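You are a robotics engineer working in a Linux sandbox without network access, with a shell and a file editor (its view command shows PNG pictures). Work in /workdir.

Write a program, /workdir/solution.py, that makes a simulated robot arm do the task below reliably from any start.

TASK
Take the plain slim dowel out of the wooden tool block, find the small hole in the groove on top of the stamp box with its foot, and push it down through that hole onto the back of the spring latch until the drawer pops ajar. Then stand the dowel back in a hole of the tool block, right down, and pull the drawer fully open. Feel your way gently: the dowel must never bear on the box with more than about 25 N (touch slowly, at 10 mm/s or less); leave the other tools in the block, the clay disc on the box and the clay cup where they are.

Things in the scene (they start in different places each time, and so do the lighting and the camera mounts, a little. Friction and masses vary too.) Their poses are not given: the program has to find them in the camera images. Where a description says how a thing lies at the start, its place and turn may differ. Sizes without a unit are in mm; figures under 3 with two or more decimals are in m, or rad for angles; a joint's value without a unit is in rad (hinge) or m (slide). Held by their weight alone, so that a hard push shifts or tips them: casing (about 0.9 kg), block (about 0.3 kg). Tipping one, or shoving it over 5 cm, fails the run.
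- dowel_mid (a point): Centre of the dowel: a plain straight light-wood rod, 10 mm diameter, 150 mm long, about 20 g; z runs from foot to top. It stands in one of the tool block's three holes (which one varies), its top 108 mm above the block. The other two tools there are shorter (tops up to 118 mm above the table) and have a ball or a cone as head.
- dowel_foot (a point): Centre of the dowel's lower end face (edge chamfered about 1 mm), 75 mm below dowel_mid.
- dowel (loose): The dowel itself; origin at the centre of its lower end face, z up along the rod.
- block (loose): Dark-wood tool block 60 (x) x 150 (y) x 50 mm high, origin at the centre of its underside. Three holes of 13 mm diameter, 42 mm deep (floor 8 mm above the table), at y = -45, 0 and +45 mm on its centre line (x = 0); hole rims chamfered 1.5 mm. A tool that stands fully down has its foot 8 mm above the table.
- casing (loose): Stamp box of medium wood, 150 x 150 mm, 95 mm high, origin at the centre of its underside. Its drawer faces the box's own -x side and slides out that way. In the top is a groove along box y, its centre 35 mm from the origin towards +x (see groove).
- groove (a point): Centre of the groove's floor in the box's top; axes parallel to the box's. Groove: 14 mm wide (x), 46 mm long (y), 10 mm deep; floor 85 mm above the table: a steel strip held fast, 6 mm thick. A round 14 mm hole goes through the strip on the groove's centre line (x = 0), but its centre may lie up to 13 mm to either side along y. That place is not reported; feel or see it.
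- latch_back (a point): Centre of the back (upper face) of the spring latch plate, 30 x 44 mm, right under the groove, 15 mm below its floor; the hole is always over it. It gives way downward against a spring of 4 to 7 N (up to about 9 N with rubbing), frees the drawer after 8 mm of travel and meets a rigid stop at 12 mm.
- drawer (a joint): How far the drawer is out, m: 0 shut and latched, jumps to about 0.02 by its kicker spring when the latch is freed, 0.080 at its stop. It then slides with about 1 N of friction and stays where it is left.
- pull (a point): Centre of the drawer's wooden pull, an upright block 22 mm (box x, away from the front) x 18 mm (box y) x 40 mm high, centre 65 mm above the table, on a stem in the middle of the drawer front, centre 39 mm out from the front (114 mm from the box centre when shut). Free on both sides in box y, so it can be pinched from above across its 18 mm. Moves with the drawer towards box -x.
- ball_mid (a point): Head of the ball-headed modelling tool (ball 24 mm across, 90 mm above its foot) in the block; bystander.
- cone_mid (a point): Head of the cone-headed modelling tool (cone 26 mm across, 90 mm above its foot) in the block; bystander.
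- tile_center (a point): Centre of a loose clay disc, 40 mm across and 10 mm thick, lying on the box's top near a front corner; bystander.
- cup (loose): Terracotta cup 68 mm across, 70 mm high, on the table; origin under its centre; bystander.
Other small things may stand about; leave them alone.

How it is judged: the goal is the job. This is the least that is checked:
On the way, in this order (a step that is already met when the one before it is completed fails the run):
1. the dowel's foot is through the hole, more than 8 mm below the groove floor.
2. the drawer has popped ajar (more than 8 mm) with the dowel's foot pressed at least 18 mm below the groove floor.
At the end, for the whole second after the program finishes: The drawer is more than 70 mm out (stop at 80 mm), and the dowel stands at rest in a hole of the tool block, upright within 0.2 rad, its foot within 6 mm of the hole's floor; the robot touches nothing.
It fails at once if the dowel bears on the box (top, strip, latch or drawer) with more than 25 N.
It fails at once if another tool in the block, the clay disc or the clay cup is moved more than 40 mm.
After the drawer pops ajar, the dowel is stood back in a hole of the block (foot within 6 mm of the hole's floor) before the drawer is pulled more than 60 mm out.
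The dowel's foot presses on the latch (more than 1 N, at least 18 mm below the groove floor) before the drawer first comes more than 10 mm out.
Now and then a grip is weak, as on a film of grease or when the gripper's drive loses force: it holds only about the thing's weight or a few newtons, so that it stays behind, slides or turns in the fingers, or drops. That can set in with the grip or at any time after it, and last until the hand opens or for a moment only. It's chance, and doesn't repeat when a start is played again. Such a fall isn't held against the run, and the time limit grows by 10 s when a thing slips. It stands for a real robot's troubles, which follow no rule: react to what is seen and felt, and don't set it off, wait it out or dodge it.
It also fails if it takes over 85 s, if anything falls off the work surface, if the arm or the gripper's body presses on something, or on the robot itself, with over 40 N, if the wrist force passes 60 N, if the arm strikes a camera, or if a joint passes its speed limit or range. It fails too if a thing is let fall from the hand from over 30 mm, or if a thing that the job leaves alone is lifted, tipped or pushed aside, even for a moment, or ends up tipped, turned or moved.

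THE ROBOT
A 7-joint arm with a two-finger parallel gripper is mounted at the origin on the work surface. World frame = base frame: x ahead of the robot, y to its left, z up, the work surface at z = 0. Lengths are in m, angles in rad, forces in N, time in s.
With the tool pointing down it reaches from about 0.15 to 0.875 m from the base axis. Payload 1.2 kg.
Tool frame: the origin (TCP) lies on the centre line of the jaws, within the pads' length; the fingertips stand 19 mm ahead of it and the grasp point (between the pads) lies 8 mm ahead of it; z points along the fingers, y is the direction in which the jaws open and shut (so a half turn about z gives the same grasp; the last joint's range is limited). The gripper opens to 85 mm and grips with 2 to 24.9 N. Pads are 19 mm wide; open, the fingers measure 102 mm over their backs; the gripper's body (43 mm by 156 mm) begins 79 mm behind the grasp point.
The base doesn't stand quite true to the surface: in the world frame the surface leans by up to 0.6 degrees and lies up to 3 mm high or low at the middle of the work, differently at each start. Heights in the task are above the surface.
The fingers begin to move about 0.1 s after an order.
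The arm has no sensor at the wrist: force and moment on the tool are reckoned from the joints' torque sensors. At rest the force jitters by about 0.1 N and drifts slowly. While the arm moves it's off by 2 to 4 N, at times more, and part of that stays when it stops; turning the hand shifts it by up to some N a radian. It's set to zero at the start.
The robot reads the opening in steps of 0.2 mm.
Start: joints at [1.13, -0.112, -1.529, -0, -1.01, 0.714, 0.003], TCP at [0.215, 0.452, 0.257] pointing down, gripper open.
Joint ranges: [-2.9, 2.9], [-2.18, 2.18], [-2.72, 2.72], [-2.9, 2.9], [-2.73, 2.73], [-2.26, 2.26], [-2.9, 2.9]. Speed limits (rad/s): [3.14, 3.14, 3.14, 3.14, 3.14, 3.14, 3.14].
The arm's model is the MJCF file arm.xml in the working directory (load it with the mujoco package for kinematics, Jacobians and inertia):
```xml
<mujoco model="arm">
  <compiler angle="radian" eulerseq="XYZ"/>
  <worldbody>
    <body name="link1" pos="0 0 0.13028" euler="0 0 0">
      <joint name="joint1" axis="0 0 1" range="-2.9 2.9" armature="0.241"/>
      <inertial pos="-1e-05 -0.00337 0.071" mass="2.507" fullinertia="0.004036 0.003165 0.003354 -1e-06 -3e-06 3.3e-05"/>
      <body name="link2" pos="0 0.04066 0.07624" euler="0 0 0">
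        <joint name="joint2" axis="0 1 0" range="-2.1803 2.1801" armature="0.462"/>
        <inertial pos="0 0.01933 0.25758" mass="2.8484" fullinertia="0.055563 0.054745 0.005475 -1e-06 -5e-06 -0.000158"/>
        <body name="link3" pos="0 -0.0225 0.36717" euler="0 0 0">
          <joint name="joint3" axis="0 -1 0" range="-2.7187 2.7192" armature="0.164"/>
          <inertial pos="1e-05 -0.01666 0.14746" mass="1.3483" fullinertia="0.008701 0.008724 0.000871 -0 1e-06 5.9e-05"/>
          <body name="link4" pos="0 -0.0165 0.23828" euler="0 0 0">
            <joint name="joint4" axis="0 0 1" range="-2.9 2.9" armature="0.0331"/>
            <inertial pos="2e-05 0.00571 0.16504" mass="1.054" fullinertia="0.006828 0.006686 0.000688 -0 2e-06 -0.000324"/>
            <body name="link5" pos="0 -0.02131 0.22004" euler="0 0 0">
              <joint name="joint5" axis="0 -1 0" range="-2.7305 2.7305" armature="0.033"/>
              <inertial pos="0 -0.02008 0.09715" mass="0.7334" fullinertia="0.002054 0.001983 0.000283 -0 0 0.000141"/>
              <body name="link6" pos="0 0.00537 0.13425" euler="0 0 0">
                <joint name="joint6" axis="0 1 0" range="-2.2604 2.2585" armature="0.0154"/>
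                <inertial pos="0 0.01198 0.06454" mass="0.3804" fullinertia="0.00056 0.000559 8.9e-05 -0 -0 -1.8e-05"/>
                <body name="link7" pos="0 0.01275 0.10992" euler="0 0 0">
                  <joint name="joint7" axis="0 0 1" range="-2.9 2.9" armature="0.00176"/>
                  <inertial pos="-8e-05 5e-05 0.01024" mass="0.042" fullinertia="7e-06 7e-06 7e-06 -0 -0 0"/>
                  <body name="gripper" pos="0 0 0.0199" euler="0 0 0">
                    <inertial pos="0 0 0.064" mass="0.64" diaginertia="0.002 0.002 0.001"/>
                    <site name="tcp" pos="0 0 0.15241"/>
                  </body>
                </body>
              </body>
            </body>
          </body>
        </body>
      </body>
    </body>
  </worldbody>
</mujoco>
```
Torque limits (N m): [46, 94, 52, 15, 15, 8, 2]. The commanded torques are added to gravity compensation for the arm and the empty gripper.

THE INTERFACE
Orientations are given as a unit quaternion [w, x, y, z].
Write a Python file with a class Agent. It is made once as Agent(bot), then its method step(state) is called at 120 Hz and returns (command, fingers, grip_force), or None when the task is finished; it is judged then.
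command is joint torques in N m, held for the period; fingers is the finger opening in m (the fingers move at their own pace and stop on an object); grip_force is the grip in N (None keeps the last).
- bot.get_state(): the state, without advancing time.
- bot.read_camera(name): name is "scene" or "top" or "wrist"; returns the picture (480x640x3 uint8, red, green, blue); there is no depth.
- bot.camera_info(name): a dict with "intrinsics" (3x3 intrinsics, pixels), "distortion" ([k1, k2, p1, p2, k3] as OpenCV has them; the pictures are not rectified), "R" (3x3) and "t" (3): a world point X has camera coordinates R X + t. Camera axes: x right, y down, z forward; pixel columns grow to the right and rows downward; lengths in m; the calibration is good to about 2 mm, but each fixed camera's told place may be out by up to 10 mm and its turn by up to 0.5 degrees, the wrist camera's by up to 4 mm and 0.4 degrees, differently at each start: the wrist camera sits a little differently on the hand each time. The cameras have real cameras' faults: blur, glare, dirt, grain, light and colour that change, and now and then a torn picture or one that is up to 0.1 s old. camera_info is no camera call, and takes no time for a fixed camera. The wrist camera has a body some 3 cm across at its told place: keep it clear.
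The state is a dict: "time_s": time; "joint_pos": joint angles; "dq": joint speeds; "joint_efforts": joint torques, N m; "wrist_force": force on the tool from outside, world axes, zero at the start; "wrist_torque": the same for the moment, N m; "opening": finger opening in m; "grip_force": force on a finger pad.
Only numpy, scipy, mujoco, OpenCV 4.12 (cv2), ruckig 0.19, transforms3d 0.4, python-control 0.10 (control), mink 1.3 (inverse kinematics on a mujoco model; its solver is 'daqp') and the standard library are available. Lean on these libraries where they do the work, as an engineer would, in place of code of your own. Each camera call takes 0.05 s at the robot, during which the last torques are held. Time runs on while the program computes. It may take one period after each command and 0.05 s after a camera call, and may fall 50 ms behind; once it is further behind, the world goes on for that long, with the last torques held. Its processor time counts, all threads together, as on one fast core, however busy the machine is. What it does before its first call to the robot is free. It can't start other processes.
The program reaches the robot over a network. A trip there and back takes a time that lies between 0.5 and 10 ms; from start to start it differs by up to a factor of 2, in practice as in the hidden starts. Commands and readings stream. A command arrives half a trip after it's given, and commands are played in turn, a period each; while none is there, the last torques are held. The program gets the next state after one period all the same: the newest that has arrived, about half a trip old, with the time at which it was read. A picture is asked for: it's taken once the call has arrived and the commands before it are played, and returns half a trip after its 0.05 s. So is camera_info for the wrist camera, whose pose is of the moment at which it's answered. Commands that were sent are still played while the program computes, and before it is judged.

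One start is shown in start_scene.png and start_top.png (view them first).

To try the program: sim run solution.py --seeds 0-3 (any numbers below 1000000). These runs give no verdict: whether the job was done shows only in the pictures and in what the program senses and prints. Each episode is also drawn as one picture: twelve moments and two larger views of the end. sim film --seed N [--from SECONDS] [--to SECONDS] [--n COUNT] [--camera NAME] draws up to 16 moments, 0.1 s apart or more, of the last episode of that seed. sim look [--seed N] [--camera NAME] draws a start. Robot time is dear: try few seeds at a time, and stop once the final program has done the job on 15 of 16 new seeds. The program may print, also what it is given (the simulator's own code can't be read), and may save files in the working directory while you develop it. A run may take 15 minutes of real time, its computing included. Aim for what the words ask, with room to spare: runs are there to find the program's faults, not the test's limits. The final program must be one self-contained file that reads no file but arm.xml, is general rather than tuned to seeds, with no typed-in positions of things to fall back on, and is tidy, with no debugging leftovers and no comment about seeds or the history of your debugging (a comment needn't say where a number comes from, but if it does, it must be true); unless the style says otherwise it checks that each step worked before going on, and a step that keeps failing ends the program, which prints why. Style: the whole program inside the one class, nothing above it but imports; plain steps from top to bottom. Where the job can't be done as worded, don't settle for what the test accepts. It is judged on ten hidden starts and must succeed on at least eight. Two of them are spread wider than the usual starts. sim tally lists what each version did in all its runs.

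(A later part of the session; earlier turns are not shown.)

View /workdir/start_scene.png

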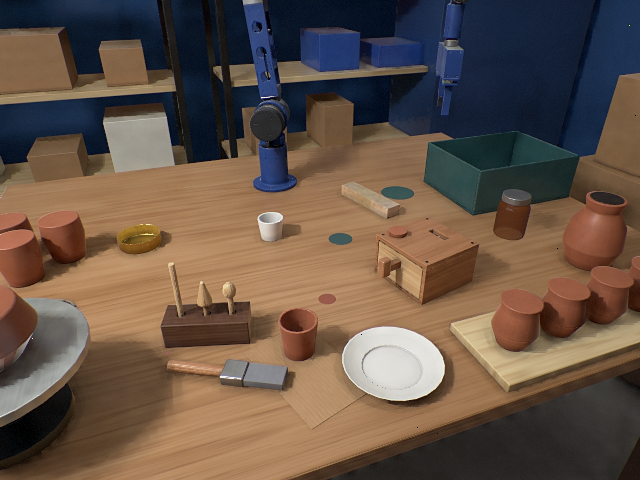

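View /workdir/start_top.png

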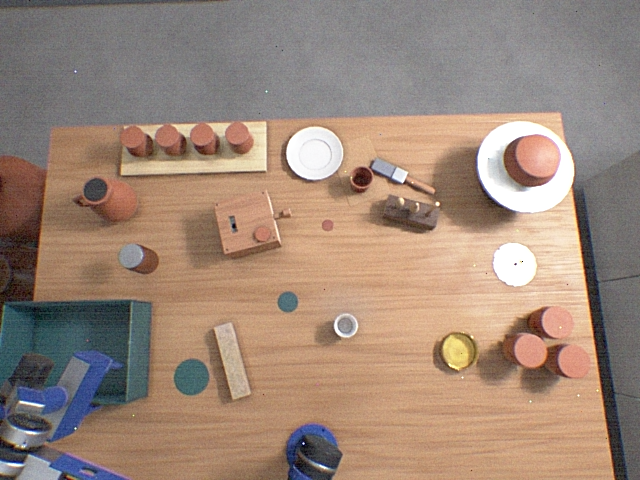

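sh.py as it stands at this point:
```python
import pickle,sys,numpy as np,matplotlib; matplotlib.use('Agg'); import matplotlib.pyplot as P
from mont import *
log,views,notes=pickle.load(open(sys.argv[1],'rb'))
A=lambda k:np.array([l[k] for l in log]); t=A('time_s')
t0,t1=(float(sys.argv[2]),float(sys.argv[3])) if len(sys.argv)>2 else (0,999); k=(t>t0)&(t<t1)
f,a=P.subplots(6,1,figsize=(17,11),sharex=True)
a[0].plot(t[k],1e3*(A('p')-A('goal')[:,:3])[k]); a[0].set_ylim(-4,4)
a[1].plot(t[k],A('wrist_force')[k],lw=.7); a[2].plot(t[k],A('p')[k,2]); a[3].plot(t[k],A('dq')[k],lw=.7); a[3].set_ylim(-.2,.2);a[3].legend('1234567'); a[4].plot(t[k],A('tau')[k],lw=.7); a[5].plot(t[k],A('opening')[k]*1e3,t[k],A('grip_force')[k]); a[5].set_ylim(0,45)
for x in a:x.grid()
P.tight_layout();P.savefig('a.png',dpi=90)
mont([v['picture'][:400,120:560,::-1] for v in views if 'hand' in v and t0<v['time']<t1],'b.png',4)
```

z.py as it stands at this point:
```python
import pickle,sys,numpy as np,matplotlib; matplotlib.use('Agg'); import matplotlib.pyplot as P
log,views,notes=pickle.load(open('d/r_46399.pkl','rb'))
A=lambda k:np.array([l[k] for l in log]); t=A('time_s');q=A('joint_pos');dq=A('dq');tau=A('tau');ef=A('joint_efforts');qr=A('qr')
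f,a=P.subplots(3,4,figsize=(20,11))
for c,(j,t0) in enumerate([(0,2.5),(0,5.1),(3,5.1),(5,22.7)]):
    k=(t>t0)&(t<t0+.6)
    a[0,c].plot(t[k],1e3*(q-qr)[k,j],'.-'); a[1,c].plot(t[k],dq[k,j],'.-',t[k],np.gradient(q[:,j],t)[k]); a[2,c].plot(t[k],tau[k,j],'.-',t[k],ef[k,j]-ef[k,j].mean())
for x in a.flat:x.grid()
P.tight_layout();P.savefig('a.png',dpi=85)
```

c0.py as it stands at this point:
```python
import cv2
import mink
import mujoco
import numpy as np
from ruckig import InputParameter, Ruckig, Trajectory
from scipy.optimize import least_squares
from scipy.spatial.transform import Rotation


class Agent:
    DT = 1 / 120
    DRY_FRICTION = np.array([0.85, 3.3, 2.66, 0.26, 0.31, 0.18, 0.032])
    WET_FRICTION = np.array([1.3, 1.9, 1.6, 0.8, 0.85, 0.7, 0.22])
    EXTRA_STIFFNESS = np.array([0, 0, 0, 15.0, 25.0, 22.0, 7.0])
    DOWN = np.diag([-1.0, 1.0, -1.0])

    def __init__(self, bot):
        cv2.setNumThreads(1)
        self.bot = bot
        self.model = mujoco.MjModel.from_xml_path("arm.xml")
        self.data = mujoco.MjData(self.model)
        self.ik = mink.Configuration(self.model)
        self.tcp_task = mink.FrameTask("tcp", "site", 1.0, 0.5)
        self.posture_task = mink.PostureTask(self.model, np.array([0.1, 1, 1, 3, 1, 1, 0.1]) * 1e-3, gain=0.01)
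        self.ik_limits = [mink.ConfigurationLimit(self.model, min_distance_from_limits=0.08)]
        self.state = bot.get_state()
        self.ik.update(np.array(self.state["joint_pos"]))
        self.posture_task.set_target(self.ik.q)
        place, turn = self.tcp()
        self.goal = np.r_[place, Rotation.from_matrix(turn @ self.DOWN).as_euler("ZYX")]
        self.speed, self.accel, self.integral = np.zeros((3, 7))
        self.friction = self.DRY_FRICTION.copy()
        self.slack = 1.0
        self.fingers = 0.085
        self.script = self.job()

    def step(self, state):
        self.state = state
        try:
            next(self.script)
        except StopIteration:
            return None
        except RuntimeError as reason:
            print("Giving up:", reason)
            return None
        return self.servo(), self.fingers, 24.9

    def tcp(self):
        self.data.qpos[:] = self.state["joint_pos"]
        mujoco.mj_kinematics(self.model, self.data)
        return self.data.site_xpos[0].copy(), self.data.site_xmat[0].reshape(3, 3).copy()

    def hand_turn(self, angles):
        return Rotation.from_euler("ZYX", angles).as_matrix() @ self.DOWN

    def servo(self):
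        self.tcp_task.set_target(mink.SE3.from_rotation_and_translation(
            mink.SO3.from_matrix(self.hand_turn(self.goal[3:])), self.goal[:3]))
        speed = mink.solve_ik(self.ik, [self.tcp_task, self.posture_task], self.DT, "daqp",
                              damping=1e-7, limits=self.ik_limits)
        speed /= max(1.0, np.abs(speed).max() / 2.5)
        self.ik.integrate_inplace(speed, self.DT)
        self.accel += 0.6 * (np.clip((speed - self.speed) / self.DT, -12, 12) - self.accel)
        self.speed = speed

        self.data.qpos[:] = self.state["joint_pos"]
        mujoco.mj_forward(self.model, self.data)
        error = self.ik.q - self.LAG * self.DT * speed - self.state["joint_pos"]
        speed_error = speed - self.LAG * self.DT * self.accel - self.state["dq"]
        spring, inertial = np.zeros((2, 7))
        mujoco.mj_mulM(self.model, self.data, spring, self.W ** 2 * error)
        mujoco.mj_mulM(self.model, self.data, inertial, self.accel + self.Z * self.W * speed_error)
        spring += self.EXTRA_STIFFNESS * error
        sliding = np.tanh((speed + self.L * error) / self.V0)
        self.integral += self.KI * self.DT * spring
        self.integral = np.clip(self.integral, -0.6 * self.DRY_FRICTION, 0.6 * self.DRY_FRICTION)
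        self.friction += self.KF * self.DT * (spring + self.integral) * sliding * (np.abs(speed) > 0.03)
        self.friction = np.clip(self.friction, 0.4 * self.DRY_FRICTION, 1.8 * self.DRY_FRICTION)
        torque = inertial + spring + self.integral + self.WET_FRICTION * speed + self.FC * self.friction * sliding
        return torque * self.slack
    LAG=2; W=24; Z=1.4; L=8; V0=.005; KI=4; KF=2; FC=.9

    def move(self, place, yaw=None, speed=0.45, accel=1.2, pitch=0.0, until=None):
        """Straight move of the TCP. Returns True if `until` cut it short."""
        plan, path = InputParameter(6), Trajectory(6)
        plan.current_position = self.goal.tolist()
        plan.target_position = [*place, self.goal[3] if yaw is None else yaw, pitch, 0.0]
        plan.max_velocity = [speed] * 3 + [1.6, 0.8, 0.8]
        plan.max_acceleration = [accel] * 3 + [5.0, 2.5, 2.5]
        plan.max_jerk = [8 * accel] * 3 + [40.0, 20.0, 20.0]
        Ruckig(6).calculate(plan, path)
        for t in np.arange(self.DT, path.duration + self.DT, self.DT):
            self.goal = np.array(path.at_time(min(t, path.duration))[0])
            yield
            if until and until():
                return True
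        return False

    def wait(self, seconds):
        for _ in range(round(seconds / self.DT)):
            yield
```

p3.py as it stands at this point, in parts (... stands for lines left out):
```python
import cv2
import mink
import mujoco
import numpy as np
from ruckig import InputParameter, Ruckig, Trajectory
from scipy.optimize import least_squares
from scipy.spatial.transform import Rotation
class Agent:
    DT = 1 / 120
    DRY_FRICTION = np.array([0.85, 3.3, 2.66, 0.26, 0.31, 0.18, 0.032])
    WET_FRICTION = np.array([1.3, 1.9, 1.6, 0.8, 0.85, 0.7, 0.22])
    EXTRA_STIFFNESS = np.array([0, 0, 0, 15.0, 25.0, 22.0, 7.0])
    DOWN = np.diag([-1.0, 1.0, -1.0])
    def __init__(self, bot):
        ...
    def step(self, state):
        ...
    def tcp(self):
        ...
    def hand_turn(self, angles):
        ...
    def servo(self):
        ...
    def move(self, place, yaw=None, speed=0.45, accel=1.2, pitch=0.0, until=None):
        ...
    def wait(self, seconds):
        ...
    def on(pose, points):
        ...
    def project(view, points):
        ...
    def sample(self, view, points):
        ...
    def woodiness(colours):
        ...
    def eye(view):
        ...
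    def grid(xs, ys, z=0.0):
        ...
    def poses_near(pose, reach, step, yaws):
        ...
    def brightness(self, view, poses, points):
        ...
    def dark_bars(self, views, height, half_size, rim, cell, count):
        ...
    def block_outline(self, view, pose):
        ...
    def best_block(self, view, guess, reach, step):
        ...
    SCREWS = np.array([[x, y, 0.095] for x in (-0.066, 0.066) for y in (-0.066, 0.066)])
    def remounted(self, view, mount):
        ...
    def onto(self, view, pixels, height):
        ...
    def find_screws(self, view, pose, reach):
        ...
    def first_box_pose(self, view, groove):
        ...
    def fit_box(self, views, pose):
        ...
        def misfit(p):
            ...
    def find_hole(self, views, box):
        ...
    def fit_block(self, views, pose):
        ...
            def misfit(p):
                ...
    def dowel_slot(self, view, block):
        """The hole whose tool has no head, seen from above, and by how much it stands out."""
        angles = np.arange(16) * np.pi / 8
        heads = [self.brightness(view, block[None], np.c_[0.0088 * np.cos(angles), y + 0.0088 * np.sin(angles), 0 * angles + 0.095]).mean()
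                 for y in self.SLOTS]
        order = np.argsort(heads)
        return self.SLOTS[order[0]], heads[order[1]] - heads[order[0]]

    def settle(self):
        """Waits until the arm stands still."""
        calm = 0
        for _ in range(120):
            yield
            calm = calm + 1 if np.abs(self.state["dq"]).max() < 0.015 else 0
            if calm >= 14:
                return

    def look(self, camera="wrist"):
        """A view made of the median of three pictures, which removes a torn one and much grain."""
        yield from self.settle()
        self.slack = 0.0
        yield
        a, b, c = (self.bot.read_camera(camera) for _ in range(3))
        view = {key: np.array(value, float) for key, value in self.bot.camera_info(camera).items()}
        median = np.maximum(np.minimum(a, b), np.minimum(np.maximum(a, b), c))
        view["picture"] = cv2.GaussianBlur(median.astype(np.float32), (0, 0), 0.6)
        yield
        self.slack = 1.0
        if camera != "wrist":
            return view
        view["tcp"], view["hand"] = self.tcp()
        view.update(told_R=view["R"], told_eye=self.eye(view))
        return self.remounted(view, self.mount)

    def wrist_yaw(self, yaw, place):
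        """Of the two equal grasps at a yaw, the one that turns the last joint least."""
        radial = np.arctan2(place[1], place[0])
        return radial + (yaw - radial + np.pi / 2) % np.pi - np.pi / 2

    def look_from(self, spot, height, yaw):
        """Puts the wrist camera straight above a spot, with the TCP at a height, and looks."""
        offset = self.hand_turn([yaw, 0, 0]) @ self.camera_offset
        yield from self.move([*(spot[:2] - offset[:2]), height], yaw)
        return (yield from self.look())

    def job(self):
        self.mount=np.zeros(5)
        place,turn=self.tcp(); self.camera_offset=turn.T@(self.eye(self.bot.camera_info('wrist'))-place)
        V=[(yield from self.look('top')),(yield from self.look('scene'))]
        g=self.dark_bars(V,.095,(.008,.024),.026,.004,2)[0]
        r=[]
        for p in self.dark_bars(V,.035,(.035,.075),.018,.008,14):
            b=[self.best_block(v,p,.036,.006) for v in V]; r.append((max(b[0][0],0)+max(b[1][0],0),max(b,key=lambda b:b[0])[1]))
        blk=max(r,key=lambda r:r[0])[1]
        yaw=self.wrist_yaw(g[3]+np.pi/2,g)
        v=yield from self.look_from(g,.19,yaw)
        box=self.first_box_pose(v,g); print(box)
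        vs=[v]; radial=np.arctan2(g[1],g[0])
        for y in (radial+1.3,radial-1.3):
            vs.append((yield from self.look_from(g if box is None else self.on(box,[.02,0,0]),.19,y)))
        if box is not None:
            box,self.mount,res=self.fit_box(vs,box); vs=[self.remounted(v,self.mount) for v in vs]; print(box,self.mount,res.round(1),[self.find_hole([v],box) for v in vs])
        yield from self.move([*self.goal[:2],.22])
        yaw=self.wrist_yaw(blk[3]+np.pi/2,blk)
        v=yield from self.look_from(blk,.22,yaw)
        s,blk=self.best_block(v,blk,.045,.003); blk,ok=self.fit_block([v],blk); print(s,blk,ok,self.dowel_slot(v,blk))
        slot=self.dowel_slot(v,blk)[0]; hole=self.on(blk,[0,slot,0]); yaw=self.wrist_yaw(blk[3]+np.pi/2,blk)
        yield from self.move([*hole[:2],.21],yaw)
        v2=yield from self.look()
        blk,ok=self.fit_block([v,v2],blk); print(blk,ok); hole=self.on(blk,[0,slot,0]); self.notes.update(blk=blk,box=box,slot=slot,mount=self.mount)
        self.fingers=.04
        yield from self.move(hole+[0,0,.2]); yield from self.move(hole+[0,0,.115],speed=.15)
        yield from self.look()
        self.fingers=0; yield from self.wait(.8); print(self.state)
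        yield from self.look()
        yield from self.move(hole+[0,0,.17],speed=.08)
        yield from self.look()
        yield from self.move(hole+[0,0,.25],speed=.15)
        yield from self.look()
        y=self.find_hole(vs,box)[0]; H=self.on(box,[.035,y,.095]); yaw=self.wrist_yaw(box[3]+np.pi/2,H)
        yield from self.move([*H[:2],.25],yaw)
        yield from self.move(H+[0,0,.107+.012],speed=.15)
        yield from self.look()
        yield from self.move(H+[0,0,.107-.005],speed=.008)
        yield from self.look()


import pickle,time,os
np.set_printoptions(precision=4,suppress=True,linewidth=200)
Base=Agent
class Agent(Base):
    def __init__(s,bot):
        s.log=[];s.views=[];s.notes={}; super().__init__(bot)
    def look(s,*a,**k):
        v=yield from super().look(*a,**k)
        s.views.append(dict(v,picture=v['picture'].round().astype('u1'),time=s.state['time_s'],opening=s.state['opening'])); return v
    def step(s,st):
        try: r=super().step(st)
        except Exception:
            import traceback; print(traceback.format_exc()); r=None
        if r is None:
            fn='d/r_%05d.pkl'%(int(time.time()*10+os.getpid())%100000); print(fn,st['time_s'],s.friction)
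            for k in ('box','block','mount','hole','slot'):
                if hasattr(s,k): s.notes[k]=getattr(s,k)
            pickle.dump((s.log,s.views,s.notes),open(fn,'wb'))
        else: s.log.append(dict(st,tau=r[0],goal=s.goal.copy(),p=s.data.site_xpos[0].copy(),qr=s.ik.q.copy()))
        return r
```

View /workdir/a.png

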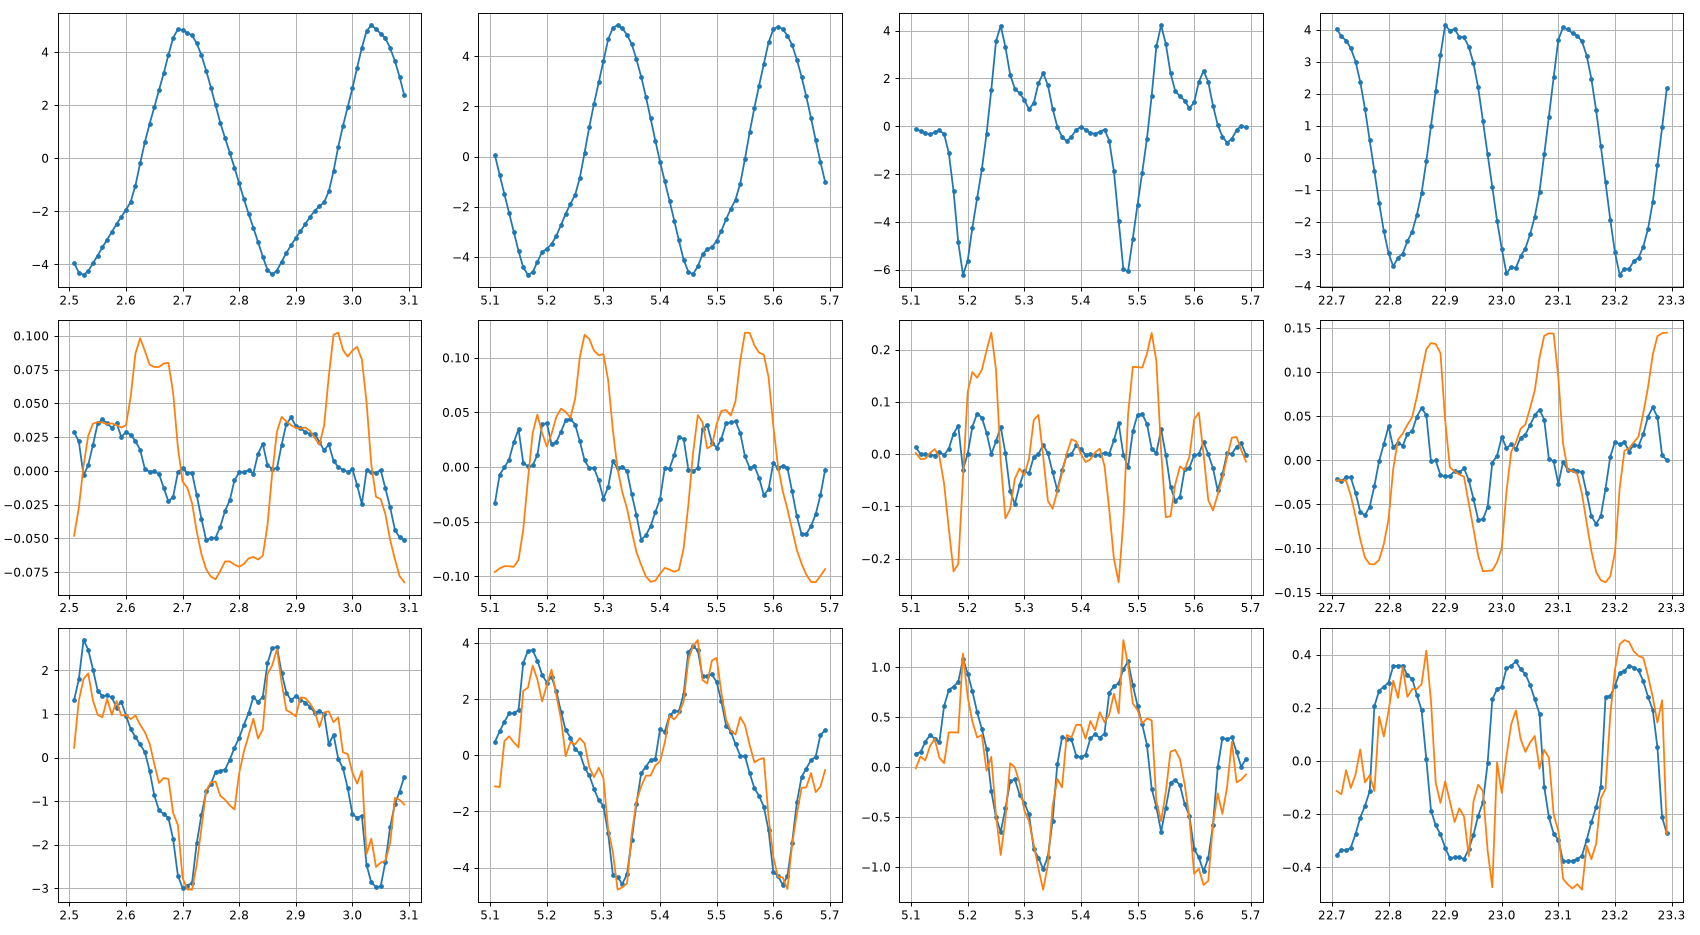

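```bash
cd /workdir; cat > z.py <<'E'
import pickle,sys,numpy as np,matplotlib; matplotlib.use('Agg'); import matplotlib.pyplot as P
f,a=P.subplots(7,3,figsize=(21,13))
for c,(fn,t0,t1) in enumerate([('d/p1_0.pkl',10.3,15),('d/r_46399.pkl',12,26),('d/r_46422.pkl',14,28)]):
  log=pickle.load(open(fn,'rb'))[0]
  A=lambda k:np.array([l[k] for l in log]); t=A('time_s');q=A('joint_pos');dq=A('dq'); k=(t>t0)&(t<t1)
  dt=np.diff(t,prepend=0); th=np.cumsum((dq+np.roll(dq,1,0))/2*(dt*(dt<.02))[:,None],0)
  for j in range(7):
    x=(q-th)[k,j]; a[j,c].plot(t[k],1e3*(x-x[0]),lw=.8); a[j,c].grid(); b=a[j,c].twinx(); b.plot(t[k],dq[k,j],'r',lw=.3); b.set_ylim(-.1,.1)
P.tight_layout();P.savefig('a.png',dpi=85)
E
python z.py
```

View /workdir/a.png

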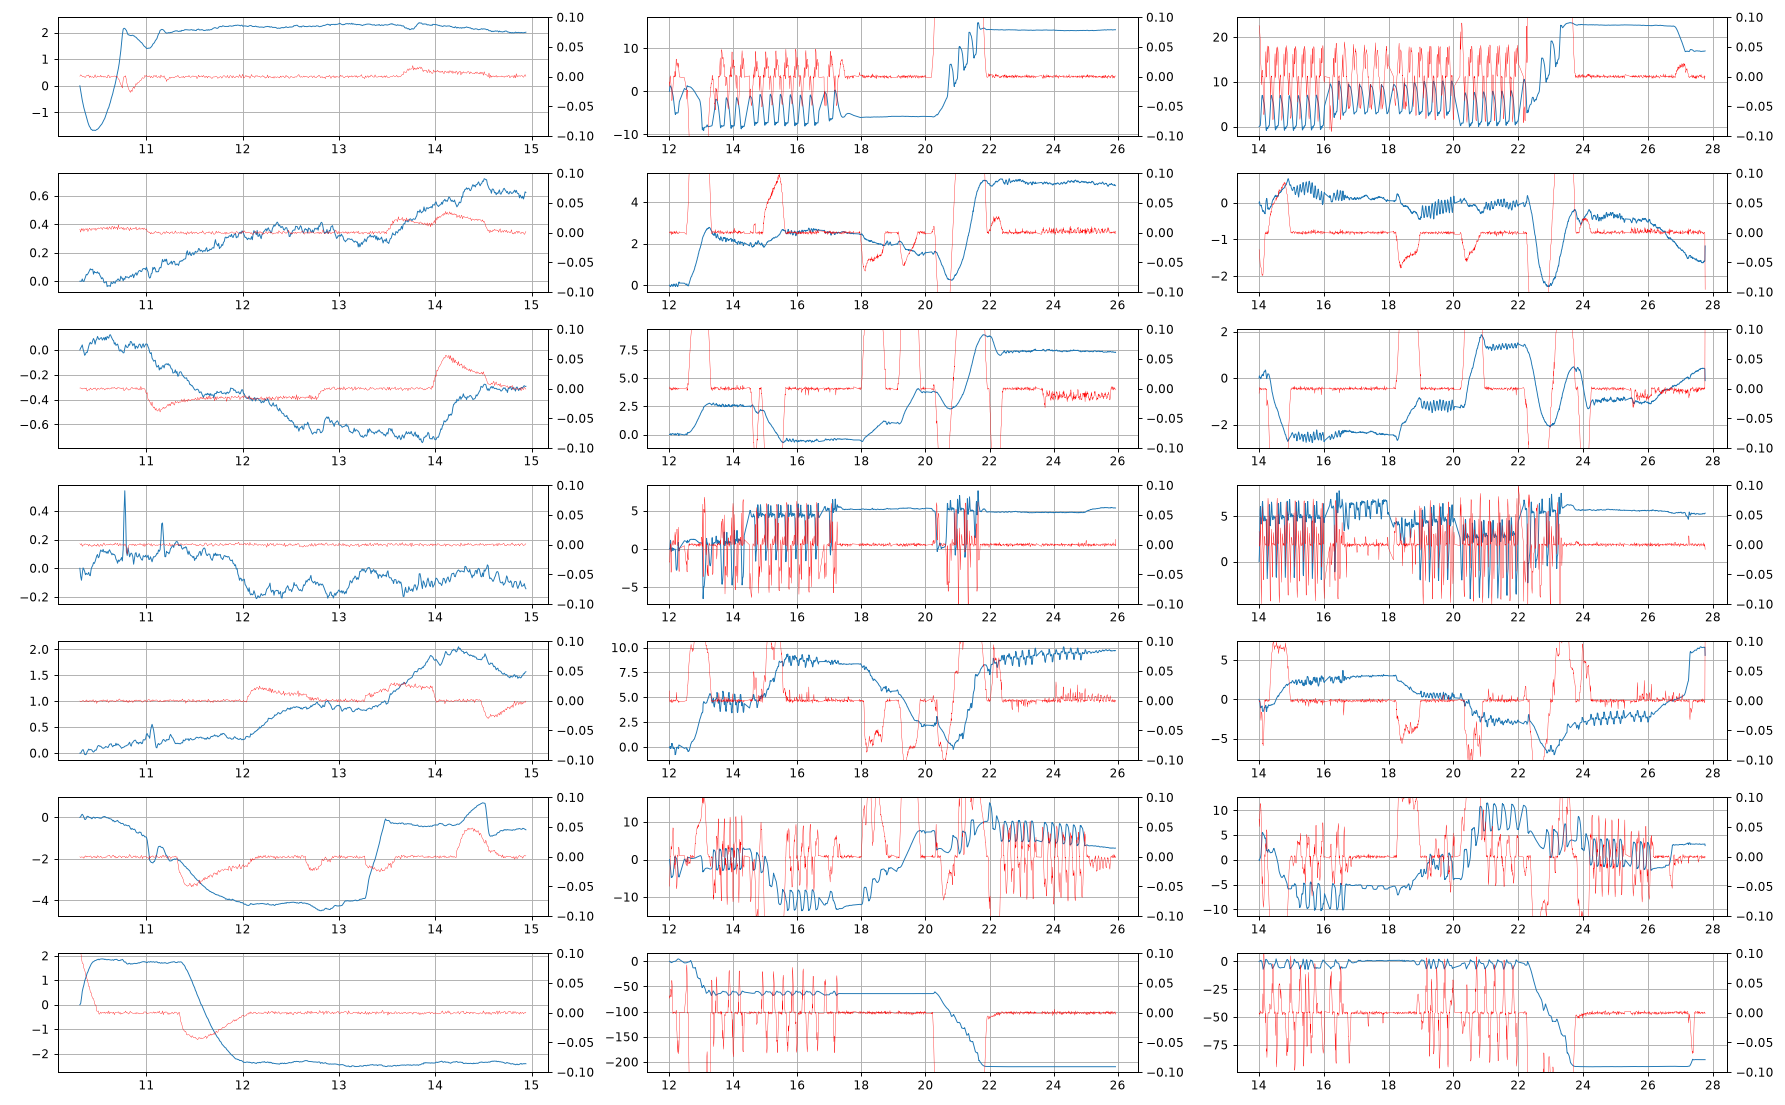

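```bash
cd /workdir; python - <<'E'
s=open('ctl.txt').read()
s=s.replace('''        error = self.ik.q - self.LAG * self.DT * speed - self.state["joint_pos"]
''','''        # The gears have play, and joint_pos is read behind it but dq before it. The stiff loop
        # closes on the motors' angles (dq summed up), which are drawn slowly to the links' angles.
        links = self.state["joint_pos"]
        self.motors += self.DT * (self.state["dq"] + self.K * (links - self.motors))
        self.motors = np.clip(self.motors, links - self.PLAY, links + self.PLAY)
        error = self.ik.q - self.LAG * self.DT * speed - self.motors
''').replace("        self.slack = 1.0\n","        self.motors = self.ik.q.copy()\n        self.slack = 1.0\n").replace("LAG=2;","LAG=1.3; K=np.array([2,10,10,4,10,2,3]); PLAY=.006; S=np.ones(7);").replace("self.W ** 2 * error","self.S**2*self.W ** 2 * error").replace("self.Z * self.W","self.Z *self.S* self.W")
open('ctl.txt','w').write(s)
E
cp ctl.txt c0.py
cat > tune.py <<'E'
import numpy as np,mujoco,sys,re
from c0 import Agent
from multiprocessing import Pool
np.set_printoptions(precision=1,suppress=True,linewidth=200)
X=re.sub(r'(<joint name="(joint\d)" axis="([^"]*)".*?/>)',r'\1<joint name="b\2" axis="\3" range="-0.0025 0.0025" armature="0.0005" damping="0.02" solreflimit="0.006 1" solimplimit="0.99 0.999 0.001"/>',open('arm.xml').read())
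def run(par,fs,delay,bias):
    m=mujoco.MjModel.from_xml_string(X); m.opt.timestep=1/1200; m.opt.integrator=3
    m.dof_frictionloss[::2]=Agent.DRY_FRICTION*fs; m.dof_damping[::2]=Agent.WET_FRICTION*fs; m.dof_solimp[:,:2]=.999; m.dof_solref[:,0]=.003
    d=mujoco.MjData(m); d.qpos[::2]=[1.13,-.112,-1.529,0,-1.01,.714,0]; rng=np.random.default_rng(0); mujoco.mj_forward(m,d)
    S=lambda:dict(joint_pos=d.qpos[::2]+d.qpos[1::2]+rng.normal(0,2e-5,7),dq=d.qvel[::2]+rng.normal(0,.0015,7))
    class B: get_state=staticmethod(S)
    class A(Agent):
        def job(s):
            for g,y in [((.5,.25,.2),1.5),((.5,.2,.2),0),((.5,-.2,.2),-1.5),((.45,-.25,.2),-1.5),((.55,.25,.2),0),((.55,.25,.15),0)]:
                s.ph=0; yield from s.move(g,y); yield from s.wait(.4); s.ph=1; yield from s.wait(.5)
            s.ph=2
            for g in [(.55,.25,.13),(.555,.25,.13),(.555,.255,.13),(.555,.255,.14),(.55,.25,.125)]:
                yield from s.move(g,speed=.008); yield from s.wait(.2)
    for k,v in par.items(): setattr(A,k,np.array(v))
    a=A(B); H=[S()]*40;E=[]
    while True:
        r=a.step(H[-1-delay])
        if r is None: break
        a.data.qvel[:]=0; g=a.data.qfrc_bias.copy()
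        for i in range(10): d.qfrc_applied[::2]=r[0]+g; d.qfrc_applied[:2]+=bias; mujoco.mj_step(m,d); H.append(S())
        R=d.site_xmat[0].reshape(3,3)
        E.append(np.r_[a.ph,1e3*(d.site_xpos[0]+R[:,2]*.1-a.goal[:3]+[0,0,.1]),np.abs(d.qvel[::2]+d.qvel[1::2])[:6].max()])
    E=np.array(E); n=np.linalg.norm(E[:,1:4],axis=1)
    return [n[E[:,0]==0].max()]+[np.percentile(n[E[:,0]==p],90) for p in (1,2)]+[np.percentile(E[E[:,0]==1,4],90)*100]
def f(par): return [np.array(run(par,*c)) for c in [(1,8,.05),(.7,16,0),(1.35,12,-.02),(1,14,.01)]]
if __name__=='__main__':
  L=eval(sys.argv[1])
  for p,r in zip(L,Pool(4).map(f,L)): print(*r,'=',np.mean(r,0).round(2).tolist(),p)
E
python tune.py "[dict(K=120),{},dict(K=1),dict(K=2),dict(K=4),dict(K=8),dict(W=18),dict(Z=1.0),dict(FC=.6),dict(L=4),dict(KI=1),dict(KI=8),dict(S=[.6,1,1,.8,1,1,1]),dict(S=[.6,1,1,.8,1,.7,1],FC=.7),dict(PLAY=.004),dict(KF=0)]"
```

```text
[4.1 1.1 1.3 7.7] [ 6.   2.9  2.6 55. ] [4.5 1.2 1.4 8.3] [ 4.6  1.5  1.5 10.4] = [4.81, 1.69, 1.71, 20.36] {'K': 120}
[5.7 0.9 0.9 1.4] [ 9.1  2.7  2.2 54.2] [5.  1.  0.9 1.4] [7.  0.9 1.  1.5] = [6.68, 1.36, 1.27, 14.66] {}
[6.2 1.3 0.9 1. ] [ 9.2  3.   2.4 57.7] [5.7 1.2 0.7 0.7] [7.7 1.6 0.8 1.1] = [7.19, 1.77, 1.18, 15.12] {'K': 1}
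[6.1 1.  1.1 1.4] [ 9.4  3.   2.1 56.8] [5.7 0.9 0.8 1.3] [7.6 1.  1.  1.6] = [7.18, 1.49, 1.24, 15.25] {'K': 2}
[6.  1.  1.1 1.9] [ 8.4  2.8  2.1 57.5] [5.6 0.9 1.1 2.1] [7.3 1.  1.1 2. ] = [6.81, 1.43, 1.35, 15.86] {'K': 4}
[5.8 0.7 1.3 2.7] [ 8.9  3.   2.3 57.7] [5.1 1.1 1.2 3. ] [7.1 1.1 1.4 3. ] = [6.69, 1.45, 1.53, 16.61] {'K': 8}
[5.7 0.9 1.1 1.3] [ 6.7  2.1  4.1 45.6] [4.7 1.  0.8 1.4] [5.8 0.9 0.9 1.5] = [5.74, 1.24, 1.74, 12.47] {'W': 18}
[5.7 0.9 0.8 1.5] [ 7.2  4.2  4.  47.1] [5.4 1.  0.8 1.5] [6.5 0.9 0.9 1.4] = [6.18, 1.74, 1.61, 12.87] {'Z': 1.0}
[5.3 0.9 0.9 1.4] [ 8.7  2.8  2.2 58.4] [4.9 0.9 1.  1.2] [6.7 0.9 1.1 1.5] = [6.37, 1.37, 1.28, 15.63] {'FC': 0.6}
[5.4 0.9 1.  1.2] [ 9.4  2.8  2.3 57.2] [4.9 1.1 0.9 1.1] [6.6 0.9 1.1 1.5] = [6.57, 1.42, 1.31, 15.24] {'L': 4}
[5.6 0.9 0.9 1.2] [ 8.5  2.8  2.2 57. ] [5.  0.9 0.7 1.3] [6.9 0.9 1.  1.3] = [6.49, 1.39, 1.23, 15.2] {'KI': 1}
[5.7 0.8 0.8 1.6] [ 8.8  3.2  2.3 59.7] [5.2 1.  0.8 1.5] [7.1 0.9 0.9 1.7] = [6.69, 1.48, 1.22, 16.12] {'KI': 8}
[5.6 1.  0.9 1.4] [7.4 1.6 2.2 1.6] [5.  1.1 0.8 1.5] [6.9 0.9 0.8 1.5] = [6.24, 1.15, 1.19, 1.51] {'S': [0.6, 1, 1, 0.8, 1, 1, 1]}
[5.2 1.  0.8 1.4] [7.3 1.7 2.1 1.6] [5.  1.  0.9 1.2] [6.5 0.9 1.1 1.3] = [5.99, 1.14, 1.24, 1.38] {'S': [0.6, 1, 1, 0.8, 1, 0.7, 1], 'FC': 0.7}
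[5.7 0.9 0.9 1.5] [ 8.3  2.6  2.2 58.6] [5.  1.  0.8 1.5] [6.9 0.8 0.8 1.4] = [6.46, 1.33, 1.17, 15.77] {'PLAY': 0.004}
[5.7 0.9 0.9 1.4] [ 9.   2.9  2.3 54.9] [5.  0.8 1.4 1.2] [7.  0.9 1.1 1.3] = [6.66, 1.38, 1.41, 14.69] {'KF': 0}
```

```bash
cd /workdir; sed -i 's/LAG=1.3;.*/LAG=1.3; K=np.array([1.5,10,10,4,10,2,3]); PLAY=.005; S=np.array([.65,1,1,.8,1,.8,1]); W=22; Z=1.3; L=8; V0=.004; KI=2; KF=2; FC=.78/' ctl.txt; cp ctl.txt c0.py; python tune.py "[{},dict(KI=1),dict(KF=0),dict(K=[.8,10,10,4,10,1.5,3])]"
python - <<'E'
s=open('vis2.txt').read()
i=s.index('    def settle(');j=s.index('    def wrist_yaw')
s=s[:i]+'''    def settle(self):
        """Waits until the arm stands still, for a second at most."""
        trail = []
        for _ in range(120):
            yield
            trail.append(self.state["joint_pos"])
            if len(trail) >= 16 and np.ptp(trail[-16:], axis=0).max() < 0.0008:
                return

    def look(self, camera="wrist"):
        """A view made of the median of three pictures, which removes a torn one and much grain."""
        for _ in range(3):
            yield from self.settle()
            self.slack = 0.0
            yield
            before = self.tcp()[0]
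            a, b, c = (self.bot.read_camera(camera) for _ in range(3))
            view = {key: np.array(value, float) for key, value in self.bot.camera_info(camera).items()}
            yield
            self.slack = 1.0
            view["tcp"], view["hand"] = self.tcp()
            view["moved"]=np.linalg.norm(view["tcp"] - before)
            if camera != "wrist" or np.linalg.norm(view["tcp"] - before) < 0.0007:
                break
        median = np.maximum(np.minimum(a, b), np.minimum(np.maximum(a, b), c))
        view["picture"] = cv2.GaussianBlur(median.astype(np.float32), (0, 0), 0.6)
        view.update(told_R=view["R"], told_eye=self.eye(view))
        return self.remounted(view, self.mount) if camera == "wrist" else view

    def press(self, depth, limit, speed=0.009):
        """Lowers the hand by a depth, stopping at a force. Returns True if that force was met."""
        forces = []

        def resisted():
            forces.append(self.state["wrist_force"][2])
            return np.mean(forces[-8:]) - zero > limit

        for _ in range(20):
            yield
            forces.append(self.state["wrist_force"][2])
        zero = np.mean(forces)
        return (yield from self.move(self.goal[:3] - [0, 0, depth], speed=speed, accel=0.2, pitch=self.goal[4], until=resisted))

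'''+s[j:]
open('vis2.txt','w').write(s)
s=open('job.txt').read()
s=s[:s.index("        self.fingers=.04")].replace("[self.find_hole([v],box) for v in vs]","np.array([self.find_hole([v],box) for v in vs]).ravel()")+'''        self.fingers=.04
        yield from self.move(hole+[0,0,.2]); yield from self.move(hole+[0,0,.108],speed=.15)
        yield from self.look()
        self.fingers=0; yield from self.wait(.6)
        yield from self.look()
        yield from self.move(hole+[0,0,.157],speed=.06)
        yield from self.look()
        yield from self.move(hole+[0,0,.24],speed=.25); byaw=yaw
        y=self.find_hole(vs,box)[0]; H=self.on(box,[.035,y,.095]); yaw=self.wrist_yaw(box[3]+np.pi/2,H); self.notes['hole']=y
        yield from self.move([*H[:2],.24],yaw)
        yield from self.move(H+[0,0,.106],speed=.15)
        yield from self.look()
        r=yield from self.press(.022,5); print(r,self.tcp()[0]-H-[0,0,.005])
        if not r:
            r=yield from self.press(.021,14); print(r,self.tcp()[0]-H-[0,0,.005])
        yield from self.look()
        yield from self.move(H+[0,0,.106],speed=.05)
        yield from self.look()
        yield from self.move([*H[:2],.24],speed=.25)
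        yield from self.move(hole+[0,0,.24],byaw)
        yield from self.look()
        yield from self.move(hole+[0,0,.157],speed=.15)
        yield from self.look()
        r=yield from self.press(.052,5,.015); print(r,self.tcp()[0]-hole-[0,0,.1])
        self.fingers=.04; yield from self.wait(.5)
        yield from self.look()
        yield from self.move(hole+[0,0,.21],speed=.25)
        yield from self.look()
        P=self.on(box,[-.134,0,0]); yaw=self.wrist_yaw(box[3],P); self.fingers=.05
        yield from self.look_from(self.on(box,[-.10,0,0]),.21,yaw)
        yield from self.move(P+[0,0,.14]); yield from self.look()
        yield from self.move(P+[0,0,.08],speed=.1); self.fingers=0; yield from self.wait(.7); print(self.state['opening'])
        if not r or self.tcp()[0][2]<1:
            yield from self.move(self.on(box,[-.19,0,.08]),speed=.05); self.fingers=.05; yield from self.wait(.5)
        yield from self.move([*self.goal[:2],.19])
        yield from self.look_from(self.on(box,[-.12,0,0]),.21,yaw)
'''
open('job.txt','w').write(s)
E
cat ctl.txt vis.txt vis2.txt job.txt dev.txt > p3.py; sim run p3.py --seeds 0-1
```

```text
[5.3 1.1 1.  1.5] [7.7 1.6 2.2 1.4] [5.  1.1 0.9 1.3] [6.1 1.  1.1 1.2] = [5.99, 1.23, 1.31, 1.34] {}
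[5.3 1.1 1.  1.2] [7.6 1.8 2.  1.2] [4.9 1.2 1.  1.1] [6.1 1.1 1.1 1.1] = [5.98, 1.29, 1.28, 1.14] {'KI': 1}
[5.3 1.  1.3 0.8] [7.6 1.5 1.8 1.5] [5.3 1.1 1.9 1.4] [6.1 1.  1.2 0.7] = [6.07, 1.16, 1.56, 1.1] {'KF': 0}
[5.3 1.2 1.  1.4] [7.6 1.7 2.  1.4] [4.9 1.2 0.9 1.2] [6.1 1.2 1.1 1.2] = [5.98, 1.32, 1.24, 1.31] {'K': [0.8, 10, 10, 4, 10, 1.5, 3]}
seed 0: ran (47.35 s, 0.78 s of it while the program computed)
  peaks (forces smoothed over 0.04 s; joint_speed as a share of its limit): {'wrist_N': 11.52, 'joint_speed': 0.63}
  printed:
    [0.5027 0.1659 0.0013 1.391 ]
    [0.5035 0.1668 0.0018 1.3914] [-0.0006  0.0015  0.002  -0.0007  0.0003] [-0.1  0.  -0.1  0.2 -0.4  0.3 -0.3 -0.1 -0.1 -0.   0.1 -0.   0.2  0.   0.1  0.1  0.1 -0.1  0.3 -0.2  0.  -0.1  0.1 -0.2] [0.0096 1.1644 0.0096 1.6445 0.0096 1.5688]
    0.43006554 [ 0.4616 -0.3535  0.0022 -0.0368] 0.7272727272727273 (0.045, np.float32(0.21937656))
    [ 0.4613 -0.3537  0.004  -0.037 ] 0.7230769230769231
    False [-0.0001  0.0001  0.0792]
    False [0.0009 0.0004 0.0631]
    True [ 0.0005 -0.0002  0.0084]
    0.017864
    d/r_55325.pkl 45.8917 [1.3389 3.6705 3.1558 0.26   0.3946 0.2136 0.0515]
seed 1: ran (48.04 s, 0.73 s of it while the program computed)
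  peaks (forces smoothed over 0.04 s; joint_speed as a share of its limit): {'wrist_N': 6.5, 'joint_speed': 0.63}
  printed:
    [ 0.4771  0.319  -0.0026  1.8886]
    [ 0.4781  0.317  -0.0023  1.8878] [-0.0002 -0.0024  0.0006 -0.0013  0.0006] [-0.4  0.  -0.4  0.2 -0.4  0.1 -0.4  0.1  0.   0.  -0.  -0.   0.4  0.1  0.3  0.2  0.1 -0.3  0.3 -0.1  0.1 -0.1  0.3 -0.2] [-0.0048  1.7695 -0.0044  2.4958 -0.0048  1.8952]
    0.7070506 [ 0.4302 -0.1718 -0.0044  0.0448] 0.7575757575757576 (-0.045, np.float32(0.4900372))
    [ 0.4291 -0.1728  0.0006  0.0425] 0.7384615384615385
    False [0.0002 0.0001 0.0792]
    False [0.0004 0.0003 0.0604]
    True [ 0.0005 -0.0003  0.0082]
    0.017864
    d/r_55344.pkl 46.5917 [1.475  4.2424 3.1612 0.26   0.3815 0.2187 0.0548]
seed 0 drawn, picture: /workdir/pics/film_26_0.png
seed 1 drawn, picture: /workdir/pics/film_26_1.png
2 run
```

```bash
cd /workdir; python sh.py d/r_55325.pkl 8 50
```

View /workdir/a.png

View /workdir/b.png

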